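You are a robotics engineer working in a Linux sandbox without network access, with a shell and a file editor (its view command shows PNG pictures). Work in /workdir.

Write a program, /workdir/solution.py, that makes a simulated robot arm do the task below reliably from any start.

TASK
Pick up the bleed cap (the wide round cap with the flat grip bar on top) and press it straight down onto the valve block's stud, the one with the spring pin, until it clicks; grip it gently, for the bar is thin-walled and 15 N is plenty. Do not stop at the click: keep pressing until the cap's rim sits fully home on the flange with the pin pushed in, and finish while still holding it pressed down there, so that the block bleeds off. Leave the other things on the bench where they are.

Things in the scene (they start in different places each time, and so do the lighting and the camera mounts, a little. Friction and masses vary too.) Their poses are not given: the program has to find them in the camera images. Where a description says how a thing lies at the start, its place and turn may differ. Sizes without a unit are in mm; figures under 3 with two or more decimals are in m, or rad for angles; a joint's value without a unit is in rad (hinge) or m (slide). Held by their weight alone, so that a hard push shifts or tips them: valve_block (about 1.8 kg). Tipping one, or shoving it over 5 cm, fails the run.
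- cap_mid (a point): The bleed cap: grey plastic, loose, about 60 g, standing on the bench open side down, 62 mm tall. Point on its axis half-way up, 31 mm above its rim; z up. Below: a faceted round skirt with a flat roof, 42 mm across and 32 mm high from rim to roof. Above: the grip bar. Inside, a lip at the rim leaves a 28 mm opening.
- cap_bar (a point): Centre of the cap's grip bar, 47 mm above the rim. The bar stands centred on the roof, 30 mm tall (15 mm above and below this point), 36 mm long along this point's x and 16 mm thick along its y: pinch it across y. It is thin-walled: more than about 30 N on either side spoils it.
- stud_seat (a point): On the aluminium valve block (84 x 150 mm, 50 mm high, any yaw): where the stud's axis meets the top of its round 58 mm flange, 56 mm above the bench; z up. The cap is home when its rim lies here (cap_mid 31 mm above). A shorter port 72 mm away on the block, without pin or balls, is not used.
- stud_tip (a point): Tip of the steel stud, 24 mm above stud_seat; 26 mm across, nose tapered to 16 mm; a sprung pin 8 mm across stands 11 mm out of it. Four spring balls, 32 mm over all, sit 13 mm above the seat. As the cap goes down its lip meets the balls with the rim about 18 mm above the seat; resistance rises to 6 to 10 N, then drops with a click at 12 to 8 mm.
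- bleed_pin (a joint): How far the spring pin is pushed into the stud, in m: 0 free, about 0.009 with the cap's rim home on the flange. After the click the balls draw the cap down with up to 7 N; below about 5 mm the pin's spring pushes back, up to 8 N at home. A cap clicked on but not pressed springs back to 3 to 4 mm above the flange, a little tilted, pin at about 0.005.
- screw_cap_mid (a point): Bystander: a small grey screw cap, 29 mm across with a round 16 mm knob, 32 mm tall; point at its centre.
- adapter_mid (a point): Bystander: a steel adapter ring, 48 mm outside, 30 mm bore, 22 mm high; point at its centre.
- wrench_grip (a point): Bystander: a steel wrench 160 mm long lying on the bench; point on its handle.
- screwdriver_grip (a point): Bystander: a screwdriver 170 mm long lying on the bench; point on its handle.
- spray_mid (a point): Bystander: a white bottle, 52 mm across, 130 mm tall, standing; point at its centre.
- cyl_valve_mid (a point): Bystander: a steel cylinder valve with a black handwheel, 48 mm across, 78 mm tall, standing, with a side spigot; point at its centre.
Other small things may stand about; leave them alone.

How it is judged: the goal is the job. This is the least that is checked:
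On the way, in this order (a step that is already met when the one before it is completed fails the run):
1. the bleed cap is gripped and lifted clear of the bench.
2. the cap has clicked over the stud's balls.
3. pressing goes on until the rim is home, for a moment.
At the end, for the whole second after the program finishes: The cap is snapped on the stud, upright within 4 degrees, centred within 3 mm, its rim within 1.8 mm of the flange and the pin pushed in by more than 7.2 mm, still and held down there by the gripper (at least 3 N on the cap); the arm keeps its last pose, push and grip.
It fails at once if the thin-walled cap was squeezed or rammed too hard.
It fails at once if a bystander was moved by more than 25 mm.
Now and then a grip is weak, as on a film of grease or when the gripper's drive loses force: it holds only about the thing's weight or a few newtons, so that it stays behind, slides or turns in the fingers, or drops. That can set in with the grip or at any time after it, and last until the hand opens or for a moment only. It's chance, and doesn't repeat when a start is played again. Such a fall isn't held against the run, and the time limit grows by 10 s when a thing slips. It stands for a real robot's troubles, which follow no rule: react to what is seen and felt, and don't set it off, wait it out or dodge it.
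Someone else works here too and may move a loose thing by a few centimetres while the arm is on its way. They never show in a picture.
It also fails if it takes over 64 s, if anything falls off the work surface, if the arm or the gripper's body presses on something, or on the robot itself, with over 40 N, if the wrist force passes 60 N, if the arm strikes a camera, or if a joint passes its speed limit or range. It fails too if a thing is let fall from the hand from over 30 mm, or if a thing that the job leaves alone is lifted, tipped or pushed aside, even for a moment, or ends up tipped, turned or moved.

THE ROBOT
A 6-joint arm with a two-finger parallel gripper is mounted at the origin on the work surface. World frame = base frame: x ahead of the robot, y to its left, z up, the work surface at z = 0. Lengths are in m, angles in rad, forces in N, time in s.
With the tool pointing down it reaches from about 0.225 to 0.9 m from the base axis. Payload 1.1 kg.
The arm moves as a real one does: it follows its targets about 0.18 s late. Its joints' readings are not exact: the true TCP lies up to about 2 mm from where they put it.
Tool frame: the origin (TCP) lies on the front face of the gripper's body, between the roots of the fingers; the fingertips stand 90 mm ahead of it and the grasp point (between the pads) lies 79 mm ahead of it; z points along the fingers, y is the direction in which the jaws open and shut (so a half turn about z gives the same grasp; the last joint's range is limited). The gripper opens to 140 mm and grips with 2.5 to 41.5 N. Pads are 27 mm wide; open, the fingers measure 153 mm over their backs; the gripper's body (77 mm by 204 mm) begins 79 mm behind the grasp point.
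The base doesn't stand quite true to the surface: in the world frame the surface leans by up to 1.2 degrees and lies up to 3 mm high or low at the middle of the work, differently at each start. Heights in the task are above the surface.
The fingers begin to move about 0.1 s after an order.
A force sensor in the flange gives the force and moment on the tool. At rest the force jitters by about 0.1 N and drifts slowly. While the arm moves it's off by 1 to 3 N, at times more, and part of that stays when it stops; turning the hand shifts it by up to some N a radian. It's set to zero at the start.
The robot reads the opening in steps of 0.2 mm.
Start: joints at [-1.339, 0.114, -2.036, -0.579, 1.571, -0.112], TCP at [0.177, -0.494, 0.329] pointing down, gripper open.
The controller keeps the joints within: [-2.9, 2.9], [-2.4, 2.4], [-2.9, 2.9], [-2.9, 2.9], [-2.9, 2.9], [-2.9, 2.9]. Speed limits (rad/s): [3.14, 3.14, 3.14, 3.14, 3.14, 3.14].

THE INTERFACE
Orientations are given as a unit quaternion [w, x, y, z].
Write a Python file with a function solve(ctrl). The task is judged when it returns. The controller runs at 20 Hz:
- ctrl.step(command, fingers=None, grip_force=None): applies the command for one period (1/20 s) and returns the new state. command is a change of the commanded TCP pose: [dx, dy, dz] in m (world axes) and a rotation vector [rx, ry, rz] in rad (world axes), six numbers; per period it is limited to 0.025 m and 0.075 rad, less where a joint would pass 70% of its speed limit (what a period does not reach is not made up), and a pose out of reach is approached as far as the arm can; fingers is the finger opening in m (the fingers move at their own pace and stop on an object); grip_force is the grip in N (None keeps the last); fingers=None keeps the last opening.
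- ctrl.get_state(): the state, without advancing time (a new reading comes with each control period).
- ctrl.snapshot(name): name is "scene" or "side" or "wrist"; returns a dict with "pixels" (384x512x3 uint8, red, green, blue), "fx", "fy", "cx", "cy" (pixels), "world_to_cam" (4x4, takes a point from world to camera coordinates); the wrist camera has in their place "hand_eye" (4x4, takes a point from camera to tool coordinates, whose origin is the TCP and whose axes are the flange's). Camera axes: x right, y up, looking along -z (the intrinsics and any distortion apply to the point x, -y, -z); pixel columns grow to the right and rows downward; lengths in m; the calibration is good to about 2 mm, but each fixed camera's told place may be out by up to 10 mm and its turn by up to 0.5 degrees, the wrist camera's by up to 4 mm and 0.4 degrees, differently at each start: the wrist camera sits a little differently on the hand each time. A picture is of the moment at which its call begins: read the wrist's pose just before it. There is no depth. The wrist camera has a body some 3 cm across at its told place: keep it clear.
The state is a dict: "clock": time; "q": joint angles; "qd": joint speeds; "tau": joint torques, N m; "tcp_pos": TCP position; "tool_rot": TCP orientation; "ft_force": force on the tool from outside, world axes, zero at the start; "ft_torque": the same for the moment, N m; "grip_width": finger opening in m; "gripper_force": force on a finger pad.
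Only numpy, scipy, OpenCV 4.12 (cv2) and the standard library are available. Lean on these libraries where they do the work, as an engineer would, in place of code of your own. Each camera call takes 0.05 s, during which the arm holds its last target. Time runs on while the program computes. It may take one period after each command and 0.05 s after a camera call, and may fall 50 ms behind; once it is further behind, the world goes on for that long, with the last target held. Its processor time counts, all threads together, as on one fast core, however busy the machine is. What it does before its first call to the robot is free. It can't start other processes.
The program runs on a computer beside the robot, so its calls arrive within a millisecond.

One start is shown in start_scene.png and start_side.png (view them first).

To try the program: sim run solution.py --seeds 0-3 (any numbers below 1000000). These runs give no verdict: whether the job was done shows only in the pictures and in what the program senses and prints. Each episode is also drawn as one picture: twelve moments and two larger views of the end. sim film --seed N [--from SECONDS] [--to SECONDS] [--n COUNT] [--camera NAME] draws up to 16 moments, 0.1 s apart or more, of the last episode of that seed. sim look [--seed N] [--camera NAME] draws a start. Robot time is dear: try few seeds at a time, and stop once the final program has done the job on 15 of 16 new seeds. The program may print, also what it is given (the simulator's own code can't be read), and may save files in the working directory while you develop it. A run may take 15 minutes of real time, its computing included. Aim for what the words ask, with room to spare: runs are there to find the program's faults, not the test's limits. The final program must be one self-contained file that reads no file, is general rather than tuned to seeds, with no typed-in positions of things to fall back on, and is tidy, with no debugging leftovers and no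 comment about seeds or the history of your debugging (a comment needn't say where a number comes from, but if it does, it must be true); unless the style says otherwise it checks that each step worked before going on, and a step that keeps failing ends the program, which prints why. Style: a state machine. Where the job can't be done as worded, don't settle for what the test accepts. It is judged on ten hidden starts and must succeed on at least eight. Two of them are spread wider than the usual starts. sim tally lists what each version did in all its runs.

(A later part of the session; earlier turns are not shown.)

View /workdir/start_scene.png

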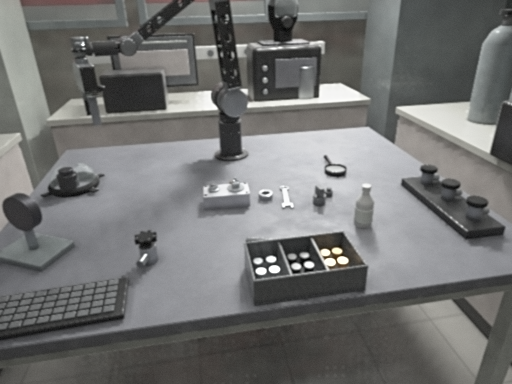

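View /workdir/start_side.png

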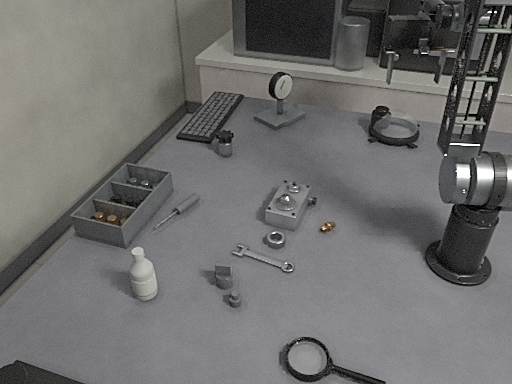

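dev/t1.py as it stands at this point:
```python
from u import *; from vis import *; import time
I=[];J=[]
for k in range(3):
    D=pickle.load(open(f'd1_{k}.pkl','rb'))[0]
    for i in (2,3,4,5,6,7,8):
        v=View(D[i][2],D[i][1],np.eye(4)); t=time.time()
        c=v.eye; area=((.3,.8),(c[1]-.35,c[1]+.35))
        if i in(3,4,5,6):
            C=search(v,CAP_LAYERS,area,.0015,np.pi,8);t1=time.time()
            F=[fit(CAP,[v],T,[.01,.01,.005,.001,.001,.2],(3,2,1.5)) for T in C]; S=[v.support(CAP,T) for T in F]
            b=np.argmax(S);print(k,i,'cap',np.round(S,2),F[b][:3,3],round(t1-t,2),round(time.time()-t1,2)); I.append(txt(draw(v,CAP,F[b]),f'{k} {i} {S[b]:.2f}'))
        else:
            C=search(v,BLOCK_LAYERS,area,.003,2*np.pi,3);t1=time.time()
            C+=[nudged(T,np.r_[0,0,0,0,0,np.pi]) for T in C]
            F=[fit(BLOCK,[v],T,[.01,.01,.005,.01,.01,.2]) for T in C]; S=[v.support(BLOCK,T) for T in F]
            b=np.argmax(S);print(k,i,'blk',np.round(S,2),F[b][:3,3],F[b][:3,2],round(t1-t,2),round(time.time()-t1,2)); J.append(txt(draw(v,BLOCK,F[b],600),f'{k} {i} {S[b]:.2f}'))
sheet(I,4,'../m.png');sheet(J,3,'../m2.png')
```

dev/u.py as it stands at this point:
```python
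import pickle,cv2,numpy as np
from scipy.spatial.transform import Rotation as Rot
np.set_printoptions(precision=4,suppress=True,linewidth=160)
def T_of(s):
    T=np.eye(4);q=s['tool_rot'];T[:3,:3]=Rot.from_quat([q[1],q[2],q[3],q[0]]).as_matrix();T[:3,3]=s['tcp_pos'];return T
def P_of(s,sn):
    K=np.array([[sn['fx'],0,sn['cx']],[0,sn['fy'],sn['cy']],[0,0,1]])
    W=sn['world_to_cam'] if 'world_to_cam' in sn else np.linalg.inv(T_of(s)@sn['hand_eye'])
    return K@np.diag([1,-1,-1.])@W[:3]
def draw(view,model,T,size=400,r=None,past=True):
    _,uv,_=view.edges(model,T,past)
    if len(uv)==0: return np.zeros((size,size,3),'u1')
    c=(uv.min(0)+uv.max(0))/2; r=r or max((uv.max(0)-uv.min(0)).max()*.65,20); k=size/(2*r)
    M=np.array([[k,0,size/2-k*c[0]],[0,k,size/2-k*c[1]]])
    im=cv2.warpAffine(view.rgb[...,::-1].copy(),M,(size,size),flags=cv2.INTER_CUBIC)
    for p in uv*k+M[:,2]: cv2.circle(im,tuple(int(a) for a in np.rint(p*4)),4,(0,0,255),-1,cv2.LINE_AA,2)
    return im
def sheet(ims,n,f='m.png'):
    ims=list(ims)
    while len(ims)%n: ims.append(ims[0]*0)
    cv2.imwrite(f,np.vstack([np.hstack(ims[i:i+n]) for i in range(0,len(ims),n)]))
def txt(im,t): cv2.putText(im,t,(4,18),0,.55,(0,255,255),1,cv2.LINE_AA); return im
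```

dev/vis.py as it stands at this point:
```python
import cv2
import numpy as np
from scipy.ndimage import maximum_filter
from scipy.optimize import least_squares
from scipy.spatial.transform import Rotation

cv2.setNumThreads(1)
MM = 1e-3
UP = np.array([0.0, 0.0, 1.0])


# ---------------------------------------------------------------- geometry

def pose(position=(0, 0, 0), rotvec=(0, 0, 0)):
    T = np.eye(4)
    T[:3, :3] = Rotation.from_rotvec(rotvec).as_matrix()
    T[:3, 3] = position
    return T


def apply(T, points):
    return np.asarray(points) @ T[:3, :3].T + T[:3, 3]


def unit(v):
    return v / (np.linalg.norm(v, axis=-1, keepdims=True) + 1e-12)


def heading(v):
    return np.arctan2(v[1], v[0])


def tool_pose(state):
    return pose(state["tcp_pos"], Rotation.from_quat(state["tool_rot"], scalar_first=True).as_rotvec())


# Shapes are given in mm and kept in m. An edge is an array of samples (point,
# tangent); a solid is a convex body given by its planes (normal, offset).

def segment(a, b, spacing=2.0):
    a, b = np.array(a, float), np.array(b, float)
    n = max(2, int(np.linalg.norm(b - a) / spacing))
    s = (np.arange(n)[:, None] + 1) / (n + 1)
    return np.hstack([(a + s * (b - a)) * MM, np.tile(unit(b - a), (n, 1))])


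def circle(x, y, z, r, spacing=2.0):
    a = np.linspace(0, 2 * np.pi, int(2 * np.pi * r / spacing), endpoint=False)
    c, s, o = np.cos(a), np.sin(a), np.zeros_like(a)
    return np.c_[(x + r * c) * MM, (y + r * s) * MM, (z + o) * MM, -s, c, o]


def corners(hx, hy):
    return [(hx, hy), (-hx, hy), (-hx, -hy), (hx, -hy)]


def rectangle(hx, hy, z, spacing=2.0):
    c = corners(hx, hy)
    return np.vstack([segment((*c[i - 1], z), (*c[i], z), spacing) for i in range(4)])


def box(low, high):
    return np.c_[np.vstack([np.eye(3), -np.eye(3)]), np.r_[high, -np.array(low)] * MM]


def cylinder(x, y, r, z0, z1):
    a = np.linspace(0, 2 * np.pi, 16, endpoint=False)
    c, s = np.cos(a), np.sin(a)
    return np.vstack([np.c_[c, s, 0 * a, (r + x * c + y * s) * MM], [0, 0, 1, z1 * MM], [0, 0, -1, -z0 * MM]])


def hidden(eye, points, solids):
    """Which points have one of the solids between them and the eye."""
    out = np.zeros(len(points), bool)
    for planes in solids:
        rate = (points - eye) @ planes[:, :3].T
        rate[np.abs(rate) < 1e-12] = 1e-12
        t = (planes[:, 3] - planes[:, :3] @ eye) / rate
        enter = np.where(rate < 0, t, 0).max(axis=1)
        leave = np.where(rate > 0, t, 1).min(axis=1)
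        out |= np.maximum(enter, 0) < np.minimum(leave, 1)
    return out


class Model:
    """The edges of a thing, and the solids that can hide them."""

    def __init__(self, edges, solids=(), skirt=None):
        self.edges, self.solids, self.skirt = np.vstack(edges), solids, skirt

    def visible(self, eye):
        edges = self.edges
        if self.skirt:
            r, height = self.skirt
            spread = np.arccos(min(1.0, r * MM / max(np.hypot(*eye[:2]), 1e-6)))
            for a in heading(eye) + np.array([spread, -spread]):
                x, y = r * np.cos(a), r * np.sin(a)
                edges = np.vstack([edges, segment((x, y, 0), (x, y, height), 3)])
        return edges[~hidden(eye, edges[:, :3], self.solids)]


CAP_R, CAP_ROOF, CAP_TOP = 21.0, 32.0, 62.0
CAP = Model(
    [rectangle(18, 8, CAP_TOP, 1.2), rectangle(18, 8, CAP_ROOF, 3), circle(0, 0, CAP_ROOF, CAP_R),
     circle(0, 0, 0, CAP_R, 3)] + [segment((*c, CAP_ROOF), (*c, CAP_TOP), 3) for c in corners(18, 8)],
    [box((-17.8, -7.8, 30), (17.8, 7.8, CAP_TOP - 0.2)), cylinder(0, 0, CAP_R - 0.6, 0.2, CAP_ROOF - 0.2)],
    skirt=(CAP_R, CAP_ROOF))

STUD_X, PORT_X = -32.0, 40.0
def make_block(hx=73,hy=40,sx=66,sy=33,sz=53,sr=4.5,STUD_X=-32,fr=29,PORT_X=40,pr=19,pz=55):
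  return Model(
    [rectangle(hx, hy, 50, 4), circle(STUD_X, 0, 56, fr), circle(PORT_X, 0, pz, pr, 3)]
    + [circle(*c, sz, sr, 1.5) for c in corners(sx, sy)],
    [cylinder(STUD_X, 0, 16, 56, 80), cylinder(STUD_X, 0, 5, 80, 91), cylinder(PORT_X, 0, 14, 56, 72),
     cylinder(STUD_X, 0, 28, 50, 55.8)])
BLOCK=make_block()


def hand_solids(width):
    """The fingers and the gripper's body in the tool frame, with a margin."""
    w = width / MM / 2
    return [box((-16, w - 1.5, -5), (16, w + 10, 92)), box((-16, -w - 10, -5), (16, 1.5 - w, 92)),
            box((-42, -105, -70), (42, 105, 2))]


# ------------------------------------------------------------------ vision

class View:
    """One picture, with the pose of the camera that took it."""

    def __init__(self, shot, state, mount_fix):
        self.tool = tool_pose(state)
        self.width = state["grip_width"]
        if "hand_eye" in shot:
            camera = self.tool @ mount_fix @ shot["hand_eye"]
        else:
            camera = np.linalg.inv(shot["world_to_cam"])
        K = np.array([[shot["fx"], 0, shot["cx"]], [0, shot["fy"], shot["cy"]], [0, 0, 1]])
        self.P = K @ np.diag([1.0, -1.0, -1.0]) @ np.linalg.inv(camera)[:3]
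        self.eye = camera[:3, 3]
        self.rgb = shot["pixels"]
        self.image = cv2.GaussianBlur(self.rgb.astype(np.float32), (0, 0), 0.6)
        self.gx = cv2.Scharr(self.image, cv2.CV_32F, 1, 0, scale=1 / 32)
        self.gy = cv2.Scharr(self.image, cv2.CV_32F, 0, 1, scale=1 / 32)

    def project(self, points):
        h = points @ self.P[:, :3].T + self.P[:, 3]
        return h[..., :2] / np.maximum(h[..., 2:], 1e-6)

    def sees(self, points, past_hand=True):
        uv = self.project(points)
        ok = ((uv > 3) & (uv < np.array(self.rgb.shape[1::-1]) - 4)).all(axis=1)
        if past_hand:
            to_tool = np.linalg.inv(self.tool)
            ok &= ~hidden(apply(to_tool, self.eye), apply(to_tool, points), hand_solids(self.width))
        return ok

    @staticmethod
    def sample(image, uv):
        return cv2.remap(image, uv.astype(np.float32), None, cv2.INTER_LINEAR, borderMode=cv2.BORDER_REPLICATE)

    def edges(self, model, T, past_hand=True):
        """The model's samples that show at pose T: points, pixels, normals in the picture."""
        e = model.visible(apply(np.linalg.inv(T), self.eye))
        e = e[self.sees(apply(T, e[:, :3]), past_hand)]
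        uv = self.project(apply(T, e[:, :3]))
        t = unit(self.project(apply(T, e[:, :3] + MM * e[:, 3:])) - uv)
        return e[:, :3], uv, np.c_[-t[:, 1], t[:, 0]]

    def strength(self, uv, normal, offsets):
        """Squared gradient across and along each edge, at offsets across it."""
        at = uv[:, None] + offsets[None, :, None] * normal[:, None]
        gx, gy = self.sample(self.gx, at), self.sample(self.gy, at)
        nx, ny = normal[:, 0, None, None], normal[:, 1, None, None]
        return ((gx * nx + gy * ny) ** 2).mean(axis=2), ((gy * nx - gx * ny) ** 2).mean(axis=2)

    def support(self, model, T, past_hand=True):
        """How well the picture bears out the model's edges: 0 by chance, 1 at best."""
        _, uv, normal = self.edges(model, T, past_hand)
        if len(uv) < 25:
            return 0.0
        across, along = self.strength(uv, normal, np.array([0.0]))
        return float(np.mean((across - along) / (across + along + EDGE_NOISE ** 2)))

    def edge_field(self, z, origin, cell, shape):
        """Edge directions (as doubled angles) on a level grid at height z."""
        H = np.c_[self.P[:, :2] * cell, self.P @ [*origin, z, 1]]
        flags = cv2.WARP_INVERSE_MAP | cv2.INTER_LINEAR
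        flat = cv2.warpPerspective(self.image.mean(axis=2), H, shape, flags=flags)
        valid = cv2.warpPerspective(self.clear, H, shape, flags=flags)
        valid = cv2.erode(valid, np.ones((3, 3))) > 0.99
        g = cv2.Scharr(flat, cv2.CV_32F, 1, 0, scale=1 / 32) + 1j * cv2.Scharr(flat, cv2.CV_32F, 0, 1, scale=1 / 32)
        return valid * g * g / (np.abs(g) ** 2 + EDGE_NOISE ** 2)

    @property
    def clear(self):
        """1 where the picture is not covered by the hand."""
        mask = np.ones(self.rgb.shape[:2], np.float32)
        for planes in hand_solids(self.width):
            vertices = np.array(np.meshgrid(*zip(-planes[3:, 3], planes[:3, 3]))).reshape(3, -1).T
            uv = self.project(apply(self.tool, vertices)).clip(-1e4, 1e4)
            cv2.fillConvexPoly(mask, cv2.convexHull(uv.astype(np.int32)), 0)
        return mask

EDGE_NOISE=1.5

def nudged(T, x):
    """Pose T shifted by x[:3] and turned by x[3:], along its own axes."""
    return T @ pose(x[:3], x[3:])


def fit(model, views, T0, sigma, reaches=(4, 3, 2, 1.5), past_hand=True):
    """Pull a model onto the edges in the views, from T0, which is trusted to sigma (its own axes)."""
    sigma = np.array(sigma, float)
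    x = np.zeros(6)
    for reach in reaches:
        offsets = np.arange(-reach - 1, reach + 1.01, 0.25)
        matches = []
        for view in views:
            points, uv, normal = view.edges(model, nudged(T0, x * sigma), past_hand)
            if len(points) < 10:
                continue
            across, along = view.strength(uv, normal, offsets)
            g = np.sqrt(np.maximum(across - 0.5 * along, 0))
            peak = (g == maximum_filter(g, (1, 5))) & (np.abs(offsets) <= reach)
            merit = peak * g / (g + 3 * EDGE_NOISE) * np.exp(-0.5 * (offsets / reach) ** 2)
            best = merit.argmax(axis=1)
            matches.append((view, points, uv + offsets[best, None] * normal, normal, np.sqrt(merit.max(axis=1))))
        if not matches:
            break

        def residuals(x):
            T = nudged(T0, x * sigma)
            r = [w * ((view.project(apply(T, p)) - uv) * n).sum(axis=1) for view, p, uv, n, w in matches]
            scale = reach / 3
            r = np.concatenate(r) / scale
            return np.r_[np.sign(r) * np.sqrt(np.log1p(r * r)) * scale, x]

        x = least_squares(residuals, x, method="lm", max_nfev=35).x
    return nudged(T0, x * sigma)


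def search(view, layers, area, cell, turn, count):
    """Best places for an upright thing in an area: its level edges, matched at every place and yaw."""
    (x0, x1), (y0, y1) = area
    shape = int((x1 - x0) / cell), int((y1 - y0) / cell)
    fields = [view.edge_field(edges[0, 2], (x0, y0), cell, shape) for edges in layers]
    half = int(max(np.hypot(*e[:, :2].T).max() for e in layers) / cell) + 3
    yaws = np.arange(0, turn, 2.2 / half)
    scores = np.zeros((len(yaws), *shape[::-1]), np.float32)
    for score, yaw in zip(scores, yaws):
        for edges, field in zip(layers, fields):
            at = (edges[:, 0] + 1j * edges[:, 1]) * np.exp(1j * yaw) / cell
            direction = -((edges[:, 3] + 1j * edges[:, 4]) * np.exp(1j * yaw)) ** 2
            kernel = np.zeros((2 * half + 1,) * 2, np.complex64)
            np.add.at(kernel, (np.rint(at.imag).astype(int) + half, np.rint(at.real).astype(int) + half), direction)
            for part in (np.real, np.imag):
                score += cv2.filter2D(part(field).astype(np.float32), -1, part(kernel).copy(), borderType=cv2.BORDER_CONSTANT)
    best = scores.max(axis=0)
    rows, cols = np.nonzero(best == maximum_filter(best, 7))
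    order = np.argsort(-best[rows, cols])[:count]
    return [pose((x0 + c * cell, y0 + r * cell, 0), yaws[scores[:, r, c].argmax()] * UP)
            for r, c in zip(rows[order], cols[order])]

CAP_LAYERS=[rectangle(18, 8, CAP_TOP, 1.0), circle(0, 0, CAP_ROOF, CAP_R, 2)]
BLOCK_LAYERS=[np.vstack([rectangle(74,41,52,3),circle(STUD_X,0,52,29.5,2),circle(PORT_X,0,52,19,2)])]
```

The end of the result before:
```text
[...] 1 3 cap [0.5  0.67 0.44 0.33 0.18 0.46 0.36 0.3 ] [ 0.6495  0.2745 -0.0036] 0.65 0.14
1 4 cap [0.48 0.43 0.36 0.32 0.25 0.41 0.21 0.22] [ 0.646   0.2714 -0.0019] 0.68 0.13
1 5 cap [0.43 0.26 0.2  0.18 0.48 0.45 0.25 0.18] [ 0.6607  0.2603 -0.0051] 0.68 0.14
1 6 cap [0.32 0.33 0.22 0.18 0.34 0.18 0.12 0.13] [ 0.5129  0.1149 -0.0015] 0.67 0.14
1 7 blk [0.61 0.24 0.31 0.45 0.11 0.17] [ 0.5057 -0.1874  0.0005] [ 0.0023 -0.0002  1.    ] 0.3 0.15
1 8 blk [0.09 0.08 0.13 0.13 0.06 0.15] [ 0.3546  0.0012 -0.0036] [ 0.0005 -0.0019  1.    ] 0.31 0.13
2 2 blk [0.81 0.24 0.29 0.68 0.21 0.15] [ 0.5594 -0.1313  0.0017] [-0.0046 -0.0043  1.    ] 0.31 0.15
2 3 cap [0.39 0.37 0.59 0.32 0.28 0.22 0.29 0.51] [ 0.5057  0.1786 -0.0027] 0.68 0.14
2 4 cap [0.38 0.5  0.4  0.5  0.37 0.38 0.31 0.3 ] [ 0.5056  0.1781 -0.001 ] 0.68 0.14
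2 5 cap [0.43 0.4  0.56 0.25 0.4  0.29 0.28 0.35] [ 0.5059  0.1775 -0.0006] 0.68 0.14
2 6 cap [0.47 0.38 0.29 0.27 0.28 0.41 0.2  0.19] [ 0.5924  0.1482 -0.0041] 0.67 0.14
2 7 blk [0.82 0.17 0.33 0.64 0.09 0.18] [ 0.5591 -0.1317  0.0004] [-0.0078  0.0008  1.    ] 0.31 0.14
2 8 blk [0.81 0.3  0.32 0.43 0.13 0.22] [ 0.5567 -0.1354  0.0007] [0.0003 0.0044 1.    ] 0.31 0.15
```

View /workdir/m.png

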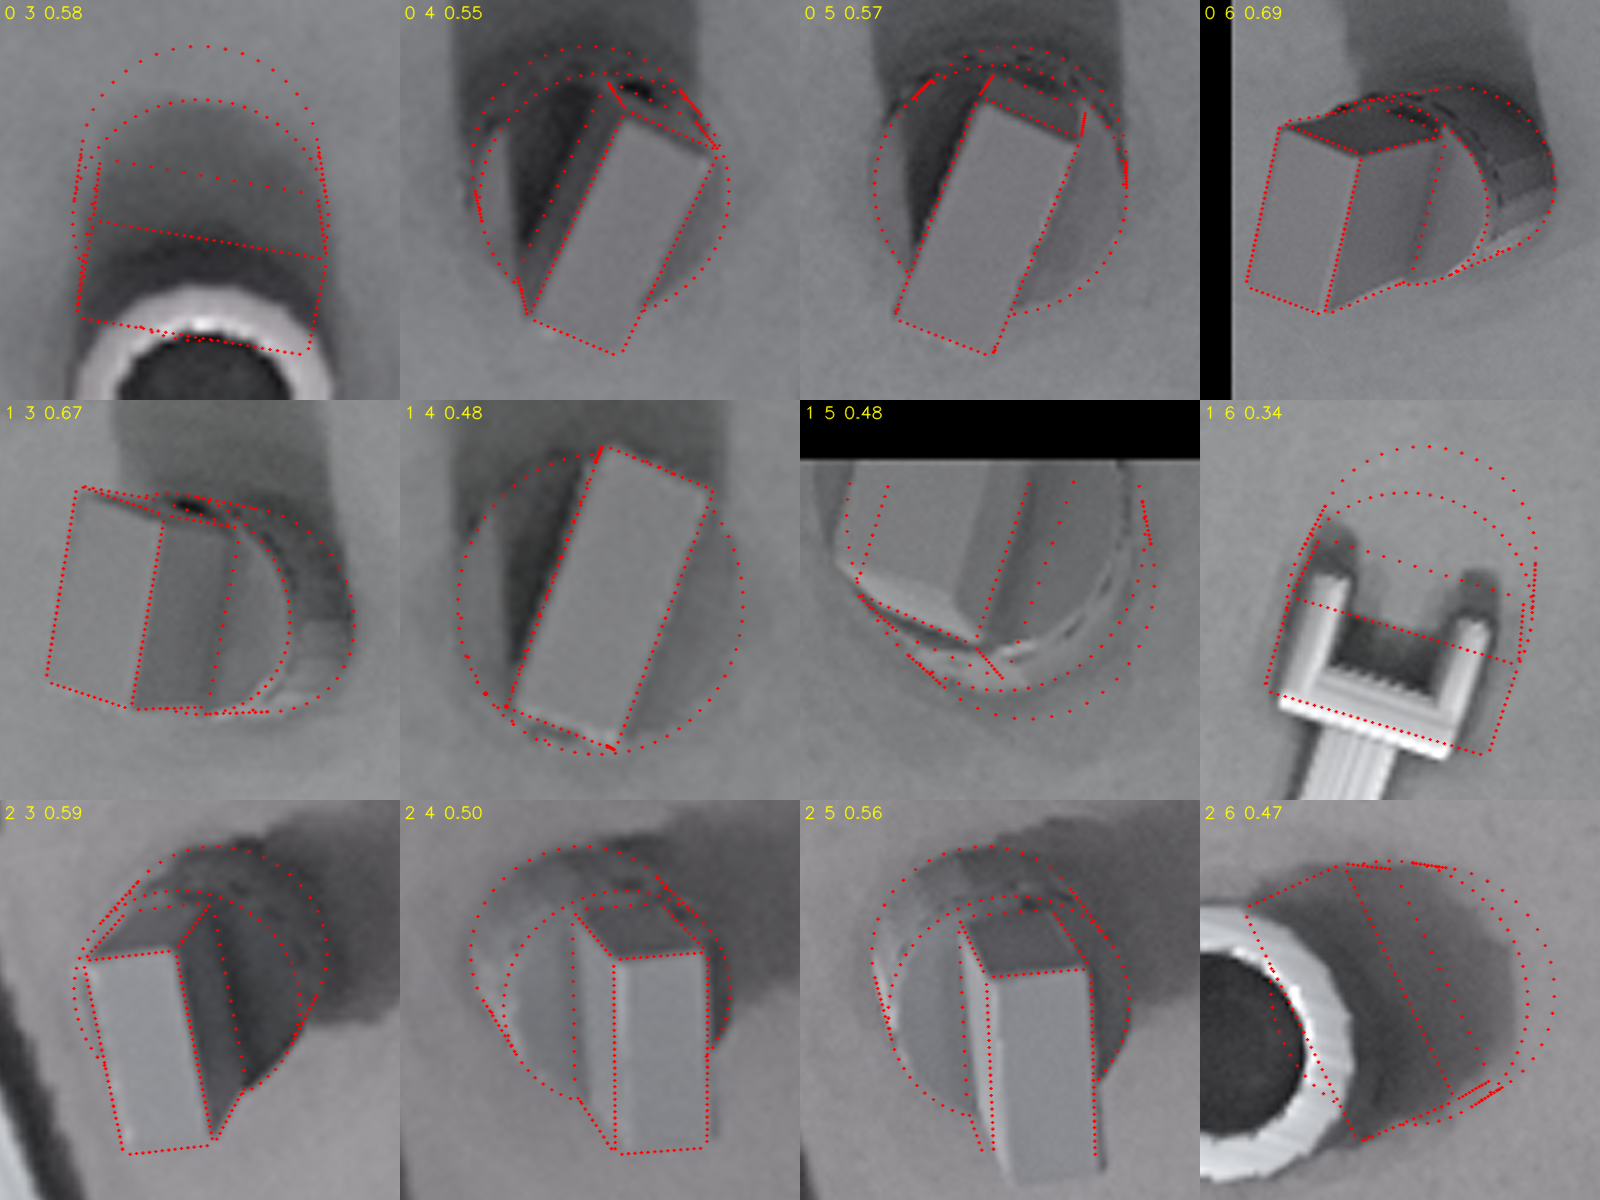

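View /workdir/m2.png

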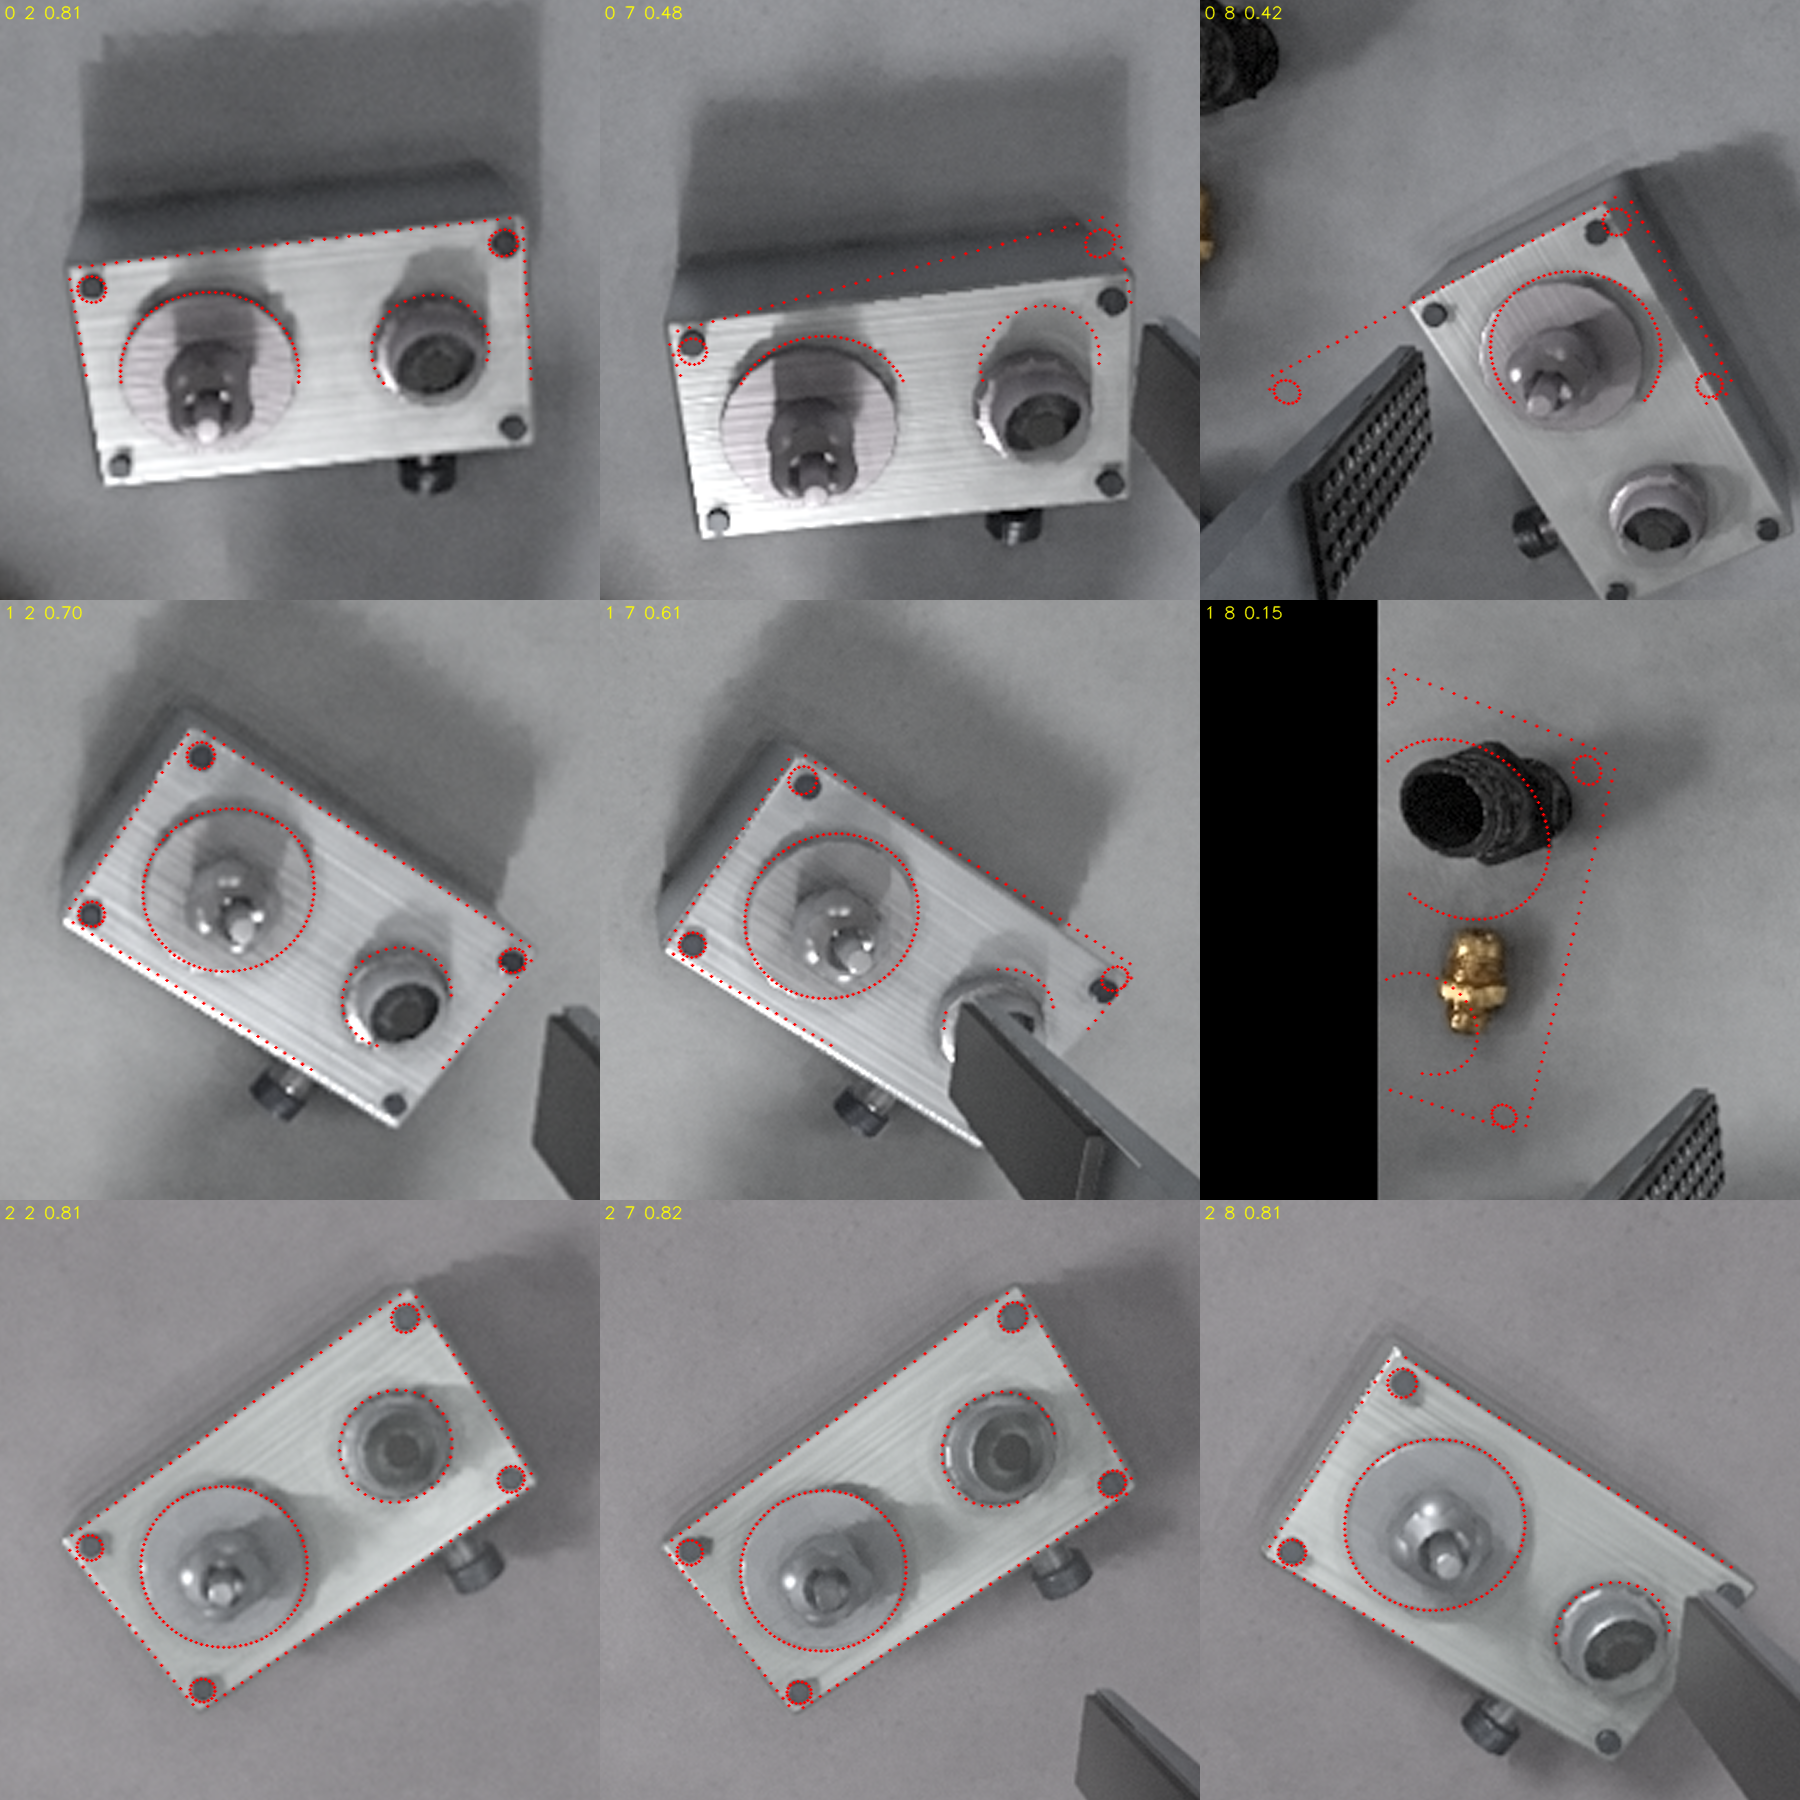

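```bash
cd /workdir/dev; python3 - <<'E'
s=open('vis.py').read()
s=s.replace("box((-42, -105, -70), (42, 105, 2))]","box((-42, -105, -70), (6, 105, 0))]")
s=s.replace('''        across, along = self.strength(uv, normal, np.array([0.0]))
        return float(np.mean((across - along) / (across + along + EDGE_NOISE ** 2)))''','''        across, along = self.strength(uv, normal, np.array([-0.5, 0.5, -2.5, 2.5]))
        edge = across[:, :2].max(axis=1)
        clutter = along[:, :2].mean(axis=1) + across[:, 2:].min(axis=1)
        score = np.mean((edge - clutter) / (edge + clutter + EDGE_NOISE ** 2))
        if model.plain is not None:
            uv = self.project(apply(T, model.plain))[None]
            g = (self.sample(self.gx, uv) ** 2 + self.sample(self.gy, uv) ** 2).mean(axis=2)
            score -= 0.5 * np.mean(g / (g + (2 * EDGE_NOISE) ** 2))
        return float(score)''')
s=s.replace("solids=(), skirt=None):","solids=(), skirt=None, plain=None):").replace("self.edges, self.solids, self.skirt = np.vstack(edges), solids, skirt","self.edges, self.solids, self.skirt, self.plain = np.vstack(edges), solids, skirt, plain")
s=s.replace("skirt=(CAP_R, CAP_ROOF))","skirt=(CAP_R, CAP_ROOF),\n    plain=np.array([(x, y, CAP_TOP) for x in range(-14, 15, 2) for y in (-4, -2, 0, 2, 4)]) * MM)")
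s=s.replace("def search(view, layers, area, cell, turn, count):","def search(view, layers, area, cell, turn, count, plain=None):")
s=s.replace("""            for part in (np.real""","""            if plain is not None and field is fields[0]:
                at = (plain[:, 0] + 1j * plain[:, 1]) * np.exp(1j * yaw) / cell
                blank = np.zeros(kernel.shape, np.float32)
                np.add.at(blank, (np.rint(at.imag).astype(int) + half, np.rint(at.real).astype(int) + half), 1)
                score -= cv2.filter2D(np.abs(field).astype(np.float32), -1, blank)
            for part in (np.real""")
open('vis.py','w').write(s)
E
sed -i 's/np.pi,8)/np.pi,8,CAP.plain)/' t1.py; python3 t1.py
cat > t2.py <<'E'
from u import *; from vis import *
# right/left pad corners back-projected
D=pickle.load(open('d1_0.pkl','rb'))[0];D2=pickle.load(open('d1_2.pkl','rb'))[0]
v=View(D[2][2],D[2][1],np.eye(4));P=v.P@v.tool;e=apply(np.linalg.inv(v.tool),v.eye)
def b(x,y,side):
    u=(x+.5)/4-.5 if x<680 else 342+(x-680+.5)/4-.5; w=200+((y%736)+.5)/4-.5
    d=np.linalg.solve(P[:,:3],[u,w,1]); return (e+d*(side*.0698-e[1])/d[1])*1000
for p in [(864,118),(846,268),(1040,520),(1078,335),(841,862),(822,1012),(1012,1267),(1044,1075)]: print(b(*p,1))
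for p in [(550,118),(570,268),(402,528),(535,862),(555,1010),(382,1273)]: print(b(*p,-1))
E
python3 t2.py
```

```text
0 2 blk [0.79 0.36 0.33 0.62 0.35 0.21] [ 0.4609 -0.1371 -0.0022] [ 0.0015 -0.0028  1.    ] 0.29 0.14
0 3 cap [ 0.54  0.14 -0.01  0.01 -0.09  0.11 -0.12  0.12] [ 0.5584  0.2503 -0.0034] 0.82 0.12
0 4 cap [ 0.48  0.23  0.15 -0.25 -0.08  0.12  0.1   0.15] [ 0.5567  0.2465 -0.0055] 0.82 0.13
0 5 cap [ 0.53  0.11 -0.05  0.01  0.11  0.24  0.18 -0.15] [ 0.557   0.2474 -0.0049] 0.83 0.13
0 6 cap [ 0.68  0.15 -0.23  0.1   0.09  0.19  0.19  0.08] [ 0.5585  0.2506 -0.0028] 0.83 0.14
0 7 blk [0.76 0.26 0.32 0.61 0.22 0.18] [ 0.4608 -0.1378 -0.0022] [-0.001   0.0027  1.    ] 0.3 0.15
0 8 blk [0.69 0.25 0.32 0.42 0.11 0.21] [ 0.4596 -0.1374 -0.0008] [ 0.0085 -0.0043  1.    ] 0.31 0.17
1 2 blk [0.71 0.2  0.19 0.64 0.09 0.02] [ 0.5029 -0.1885 -0.0046] [-0.0028  0.0072  1.    ] 0.29 0.15
1 3 cap [ 0.64  0.35  0.06 -0.09 -0.2   0.04 -0.24 -0.06] [ 0.6495  0.2745 -0.0036] 0.8 0.12
1 4 cap [0.48 0.23 0.23 0.3  0.15 0.28 0.03 0.09] [ 0.6461  0.2713 -0.0021] 0.8 0.13
1 5 cap [ 0.71  0.38  0.26  0.14  0.09  0.05 -0.02  0.19] [ 0.6654  0.264  -0.0041] 0.81 0.12
1 6 cap [-0.03  0.39  0.    0.01  0.05  0.1  -0.16 -0.03] [ 0.659   0.2475 -0.001 ] 0.8 0.12
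1 7 blk [0.56 0.18 0.19 0.59 0.1  0.05] [ 0.5037 -0.1847  0.0011] [-0.0025 -0.0133  0.9999] 0.3 0.15
1 8 blk [0.67 0.17 0.13 0.56 0.13 0.03] [ 0.5041 -0.1872 -0.0003] [-0.013  -0.0164  0.9998] 0.3 0.16
2 2 blk [0.81 0.2  0.23 0.62 0.2  0.13] [ 0.5594 -0.1313  0.0017] [-0.0046 -0.0043  1.    ] 0.3 0.14
2 3 cap [ 0.51  0.14  0.32  0.05  0.3  -0.05  0.09  0.16] [ 0.5057  0.1786 -0.0027] 0.83 0.13
2 4 cap [0.5  0.13 0.23 0.25 0.01 0.03 0.13 0.13] [ 0.5054  0.1767 -0.0018] 0.83 0.14
2 5 cap [ 0.6   0.14  0.12  0.02  0.18  0.2   0.15 -0.03] [ 0.5048  0.1755 -0.0042] 0.81 0.13
2 6 cap [ 0.39 -0.2   0.02  0.16  0.06  0.15  0.04  0.15] [ 0.5048  0.1793 -0.0055] 0.8 0.13
2 7 blk [0.81 0.11 0.27 0.6  0.07 0.15] [ 0.5591 -0.1317  0.0004] [-0.0078  0.0008  1.    ] 0.3 0.13
2 8 blk [0.78 0.28 0.18 0.6  0.13 0.17] [ 0.5565 -0.1358  0.0006] [-0.0034 -0.0004  1.    ] 0.29 0.14
[11.4411 69.8    88.2944]
[-12.2448  69.8     87.8391]
[-11.7359  69.8     33.6169]
[11.2051 69.8    33.1572]
[ 7.0203 69.8    95.591 ]
[-18.1223  69.8     95.7361]
[-16.8576  69.8     38.028 ]
[ 7.3006 69.8    38.5426]
[ 14.7646 -69.8     80.5058]
[ -8.8219 -69.8     81.8096]
[ -8.5199 -69.8     28.5682]
[ 15.9737 -69.8     75.043 ]
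[ -6.5219 -69.8     76.1431]
[ -6.4006 -69.8     24.7511]
```

```bash
cd /workdir/dev; cat > arm.py <<'E'

# --------------------------------------------------------------------- arm

def pointing_down(position, yaw):
    return pose(position, yaw * UP) @ pose(rotvec=(np.pi, 0, 0))


class Arm:
    """The robot, with the pose it was last ordered to."""

    def __init__(self, ctrl):
        self.ctrl = ctrl
        self.state = ctrl.get_state()
        self.target = tool_pose(self.state)
        self.mount_fix = np.eye(4)

    @property
    def tool(self):
        return tool_pose(self.state)

    def step(self, shift=(0, 0, 0), turn=(0, 0, 0), **grip):
        self.target[:3, 3] += shift
        self.target[:3, :3] = Rotation.from_rotvec(turn).as_matrix() @ self.target[:3, :3]
        self.state = self.ctrl.step(np.r_[shift, turn], **grip)

    def wait(self, seconds, **grip):
        for _ in range(round(seconds / DT)):
            self.step(**grip)

    def move(self, goal, speed=0.3, watch=None, settle=0.4, **grip):
        """Go to a pose in a smooth straight line; False if watch() called a halt."""
        shift = goal[:3, 3] - self.target[:3, 3]
        turn = Rotation.from_matrix(goal[:3, :3] @ self.target[:3, :3].T).as_rotvec()
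        length, angle = np.linalg.norm(shift), np.linalg.norm(turn)
        seconds = max(1.5 * length / speed, 1.5 * angle / 1.2, 2.2 * np.sqrt(length), 0.15)
        s = np.linspace(0, 1, int(np.ceil(seconds / DT)) + 1)
        for part in np.r_[np.diff(s * s * (3 - 2 * s)), np.zeros(round(settle / DT))]:
            self.step(part * shift, part * turn, **grip)
            if watch and watch():
                return False
        return True

    def look(self, camera="wrist"):
        self.state = self.ctrl.get_state()
        return View(self.ctrl.snapshot(camera), self.state, self.mount_fix)
DT=0.05
E
cat > rec.py <<'E'

import pickle as _pk, os as _os, time as _tm
np.set_printoptions(precision=4,suppress=True,linewidth=160)
class _Rec:
    def __init__(s,c): s.c=c;s.D=[];s.L=[]
    def get_state(s): return s.c.get_state()
    def step(s,cmd,**k):
        r=s.c.step(cmd,**k); s.L.append((np.array(cmd),k,r)); return r
    def snapshot(s,n):
        st=s.c.get_state(); r=s.c.snapshot(n); s.D.append((n,st,r)); return r
_solve=solve
def solve(ctrl):
    r=_Rec(ctrl)
    try: _solve(r)
    finally:
        f=f'/workdir/dev/log/{_tm.time_ns()//1000%10**10}.pkl'; _pk.dump((r.D,r.L),open(f,'wb')); print('LOG',f)
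E
cat > p2.py <<'E'
def solve(ctrl):
    a=Arm(ctrl)
    a.move(pointing_down((.58,-.12,.33),0)); v=a.look()
    C=search(v,BLOCK_LAYERS,((.3,.8),(-.4,.2)),.003,2*np.pi,1); C+=[nudged(C[0],np.r_[0,0,0,0,0,np.pi])]
    B=max([fit(BLOCK,[v],T,[.01,.01,.005,.01,.01,.2]) for T in C],key=lambda T:v.support(BLOCK,T))
    b=B[:3,3]; print(b)
    def around(c,yaw,back,z,tilt=(0,0,0)):
        return pointing_down(c,yaw)@pose(rotvec=tilt)@pose((-back,0,-z))
    for (yaw,back,z,t),w in zip([(0,.04,.2,(0,0,0)),(0,.04,.2,(.4,0,0)),(1.5,.04,.2,(0,0,0)),(1.5,.04,.2,(0,.3,0)),(-1.5,.04,.2,(0,0,0))],(.14,.1,.07,.04,.14)):
        a.move(around(b+.05*UP,yaw,back,z,t),fingers=w,settle=.5); a.look()
    a.move(pointing_down((.58,.06,.33),0),fingers=.14); v=a.look()
    C=search(v,CAP_LAYERS,((.35,.75),(-.05,.45)),.0015,np.pi,5,CAP.plain)
    C=max([fit(CAP,[v],T,[.01,.01,.005,.001,.001,.2]) for T in C],key=lambda T:v.support(CAP,T))
    for z,back in((.25,.0),(.2,0.0),(.17,0)):
        yaw=(heading(C[:3,0])+np.pi/2)%np.pi-np.pi/2
        a.move(around(C[:3,3],yaw,back,z),fingers=.14 if z>.22 else .07 if z>.18 else .036); v=a.look()
        c=C[:3,3]
        C=search(v,CAP_LAYERS,((c[0]-.08,c[0]+.08),(c[1]-.08,c[1]+.08)),.001,np.pi,3,CAP.plain)
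        C=max([fit(CAP,[v],T,[.01,.01,.005,.001,.001,.2]) for T in C],key=lambda T:v.support(CAP,T)); print(C[:3,3],v.support(CAP,C))
    a.move(around(C[:3,3],yaw,0,.135),.05); a.look()
    a.wait(.6,fingers=.021,grip_force=15)
    f0=a.state['ft_force']
    for i in range(100):
        a.step((0,0,-.0004))
        if a.state['ft_force'][2]-f0[2]>2: break
    a.wait(.3);print('touch',a.state['tcp_pos'],a.state['ft_force']-f0)
    a.look();a.step((0,0,.001));a.wait(.8,fingers=0);a.look()
    print(a.state)
    a.move(pose(.11*UP)@a.target);a.look()
    s=apply(B,[STUD_X*MM,0,.056])
    a.move(around(s,0,.07,.122+.05));v=a.look()
    B=fit(BLOCK,[v],B,[.01,.01,.005,.01,.01,.2]);s=apply(B,[STUD_X*MM,0,.056])
    a.move(around(s,0,0,.122+.045));a.look();a.wait(.3)
    f0=a.state['ft_force']
    for i in range(150):
        a.step((0,0,-.0005))
        if np.linalg.norm(a.state['ft_force']-f0)>13: break
    a.wait(1);a.look();a.look('side')
E
mkdir -p log; cat vis.py arm.py p2.py rec.py > run.py; cd ..; sim run dev/run.py --seeds 4-5
```

```text
seed 4: ran (40.09 s, 1.74 s of it while the program computed)
  peaks (forces smoothed over 0.04 s; joint_speed as a share of its limit): {'wrist_N': 12.58, 'joint_speed': 0.42}
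  printed:
    [ 0.5957 -0.1256  0.0019]
    [ 0.5176  0.0147 -0.0036] 0.5143322298697574
    [ 0.5194  0.0173 -0.0065] 0.6369754299214104
    [ 0.5193  0.0166 -0.0048] 0.5157719840865271
    touch [0.5202 0.016  0.1256] [-2.3347 -0.3437 10.1196]
    {'clock': 29.3917, 'q': array([-0.0815,  0.5353, -2.2293, -1.1986,  1.568 ,  1.4821]), 'qd': array([ 0.0004, -0.    , -0.0001,  0.0004, -0.    , -0.0004]), 'tau': array([ -1.3806, -15.5731,   4.6121,  -0.6401,   0.1197,  -0.1138]), 'tcp_pos': array([0.5203, 0.016 , 0.1257]), 'tool_rot': array([-0.0005,  0.7097, -0.7045,  0.0028]), 'ft_force': array([0.0973, 0.5909, 6.4351]), 'ft_torque': array([ 0.0278,  0.0467, -0.0099]), 'gripper_force': 15.208289512484043, 'grip_width': 0.015930999999999997}
    LOG /workdir/dev/log/4171165445.pkl
seed 5: ran (38.72 s, 1.82 s of it while the program computed)
  peaks (forces smoothed over 0.04 s; joint_speed as a share of its limit): {'wrist_N': 21.6, 'joint_speed': 0.42}
  printed:
    [ 0.5145 -0.1814 -0.0045]
    [0.4951 0.1548 0.0037] 0.22503184673476118
    [ 0.4769  0.2107 -0.0014] 0.2935815186936812
    [ 0.4748  0.2109 -0.0042] 0.4803502447063299
    touch [0.4754 0.2111 0.125 ] [-1.6649 -0.2759  8.0242]
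    {'clock': 26.8167, 'q': array([ 0.3044,  0.5361, -2.2304, -1.1995,  1.572 , -1.1141]), 'qd': array([-0.0004,  0.0003, -0.0005,  0.0001,  0.0001, -0.    ]), 'tau': array([  1.0418, -16.1453,   4.2804,  -0.5812,  -0.0157,   0.1335]), 'tcp_pos': array([0.4754, 0.211 , 0.1251]), 'tool_rot': array([0.0002, 0.7588, 0.6513, 0.002 ]), 'ft_force': array([ 1.5187, -4.1791,  5.3704]), 'ft_torque': array([-0.1369, -0.2352,  0.1578]), 'gripper_force': 17.91089317346632, 'grip_width': 0.015930999999999997}
    LOG /workdir/dev/log/4170901304.pkl
seed 4 drawn, picture: /workdir/pics/film_6_4.png
seed 5 drawn, picture: /workdir/pics/film_6_5.png
2 run
```

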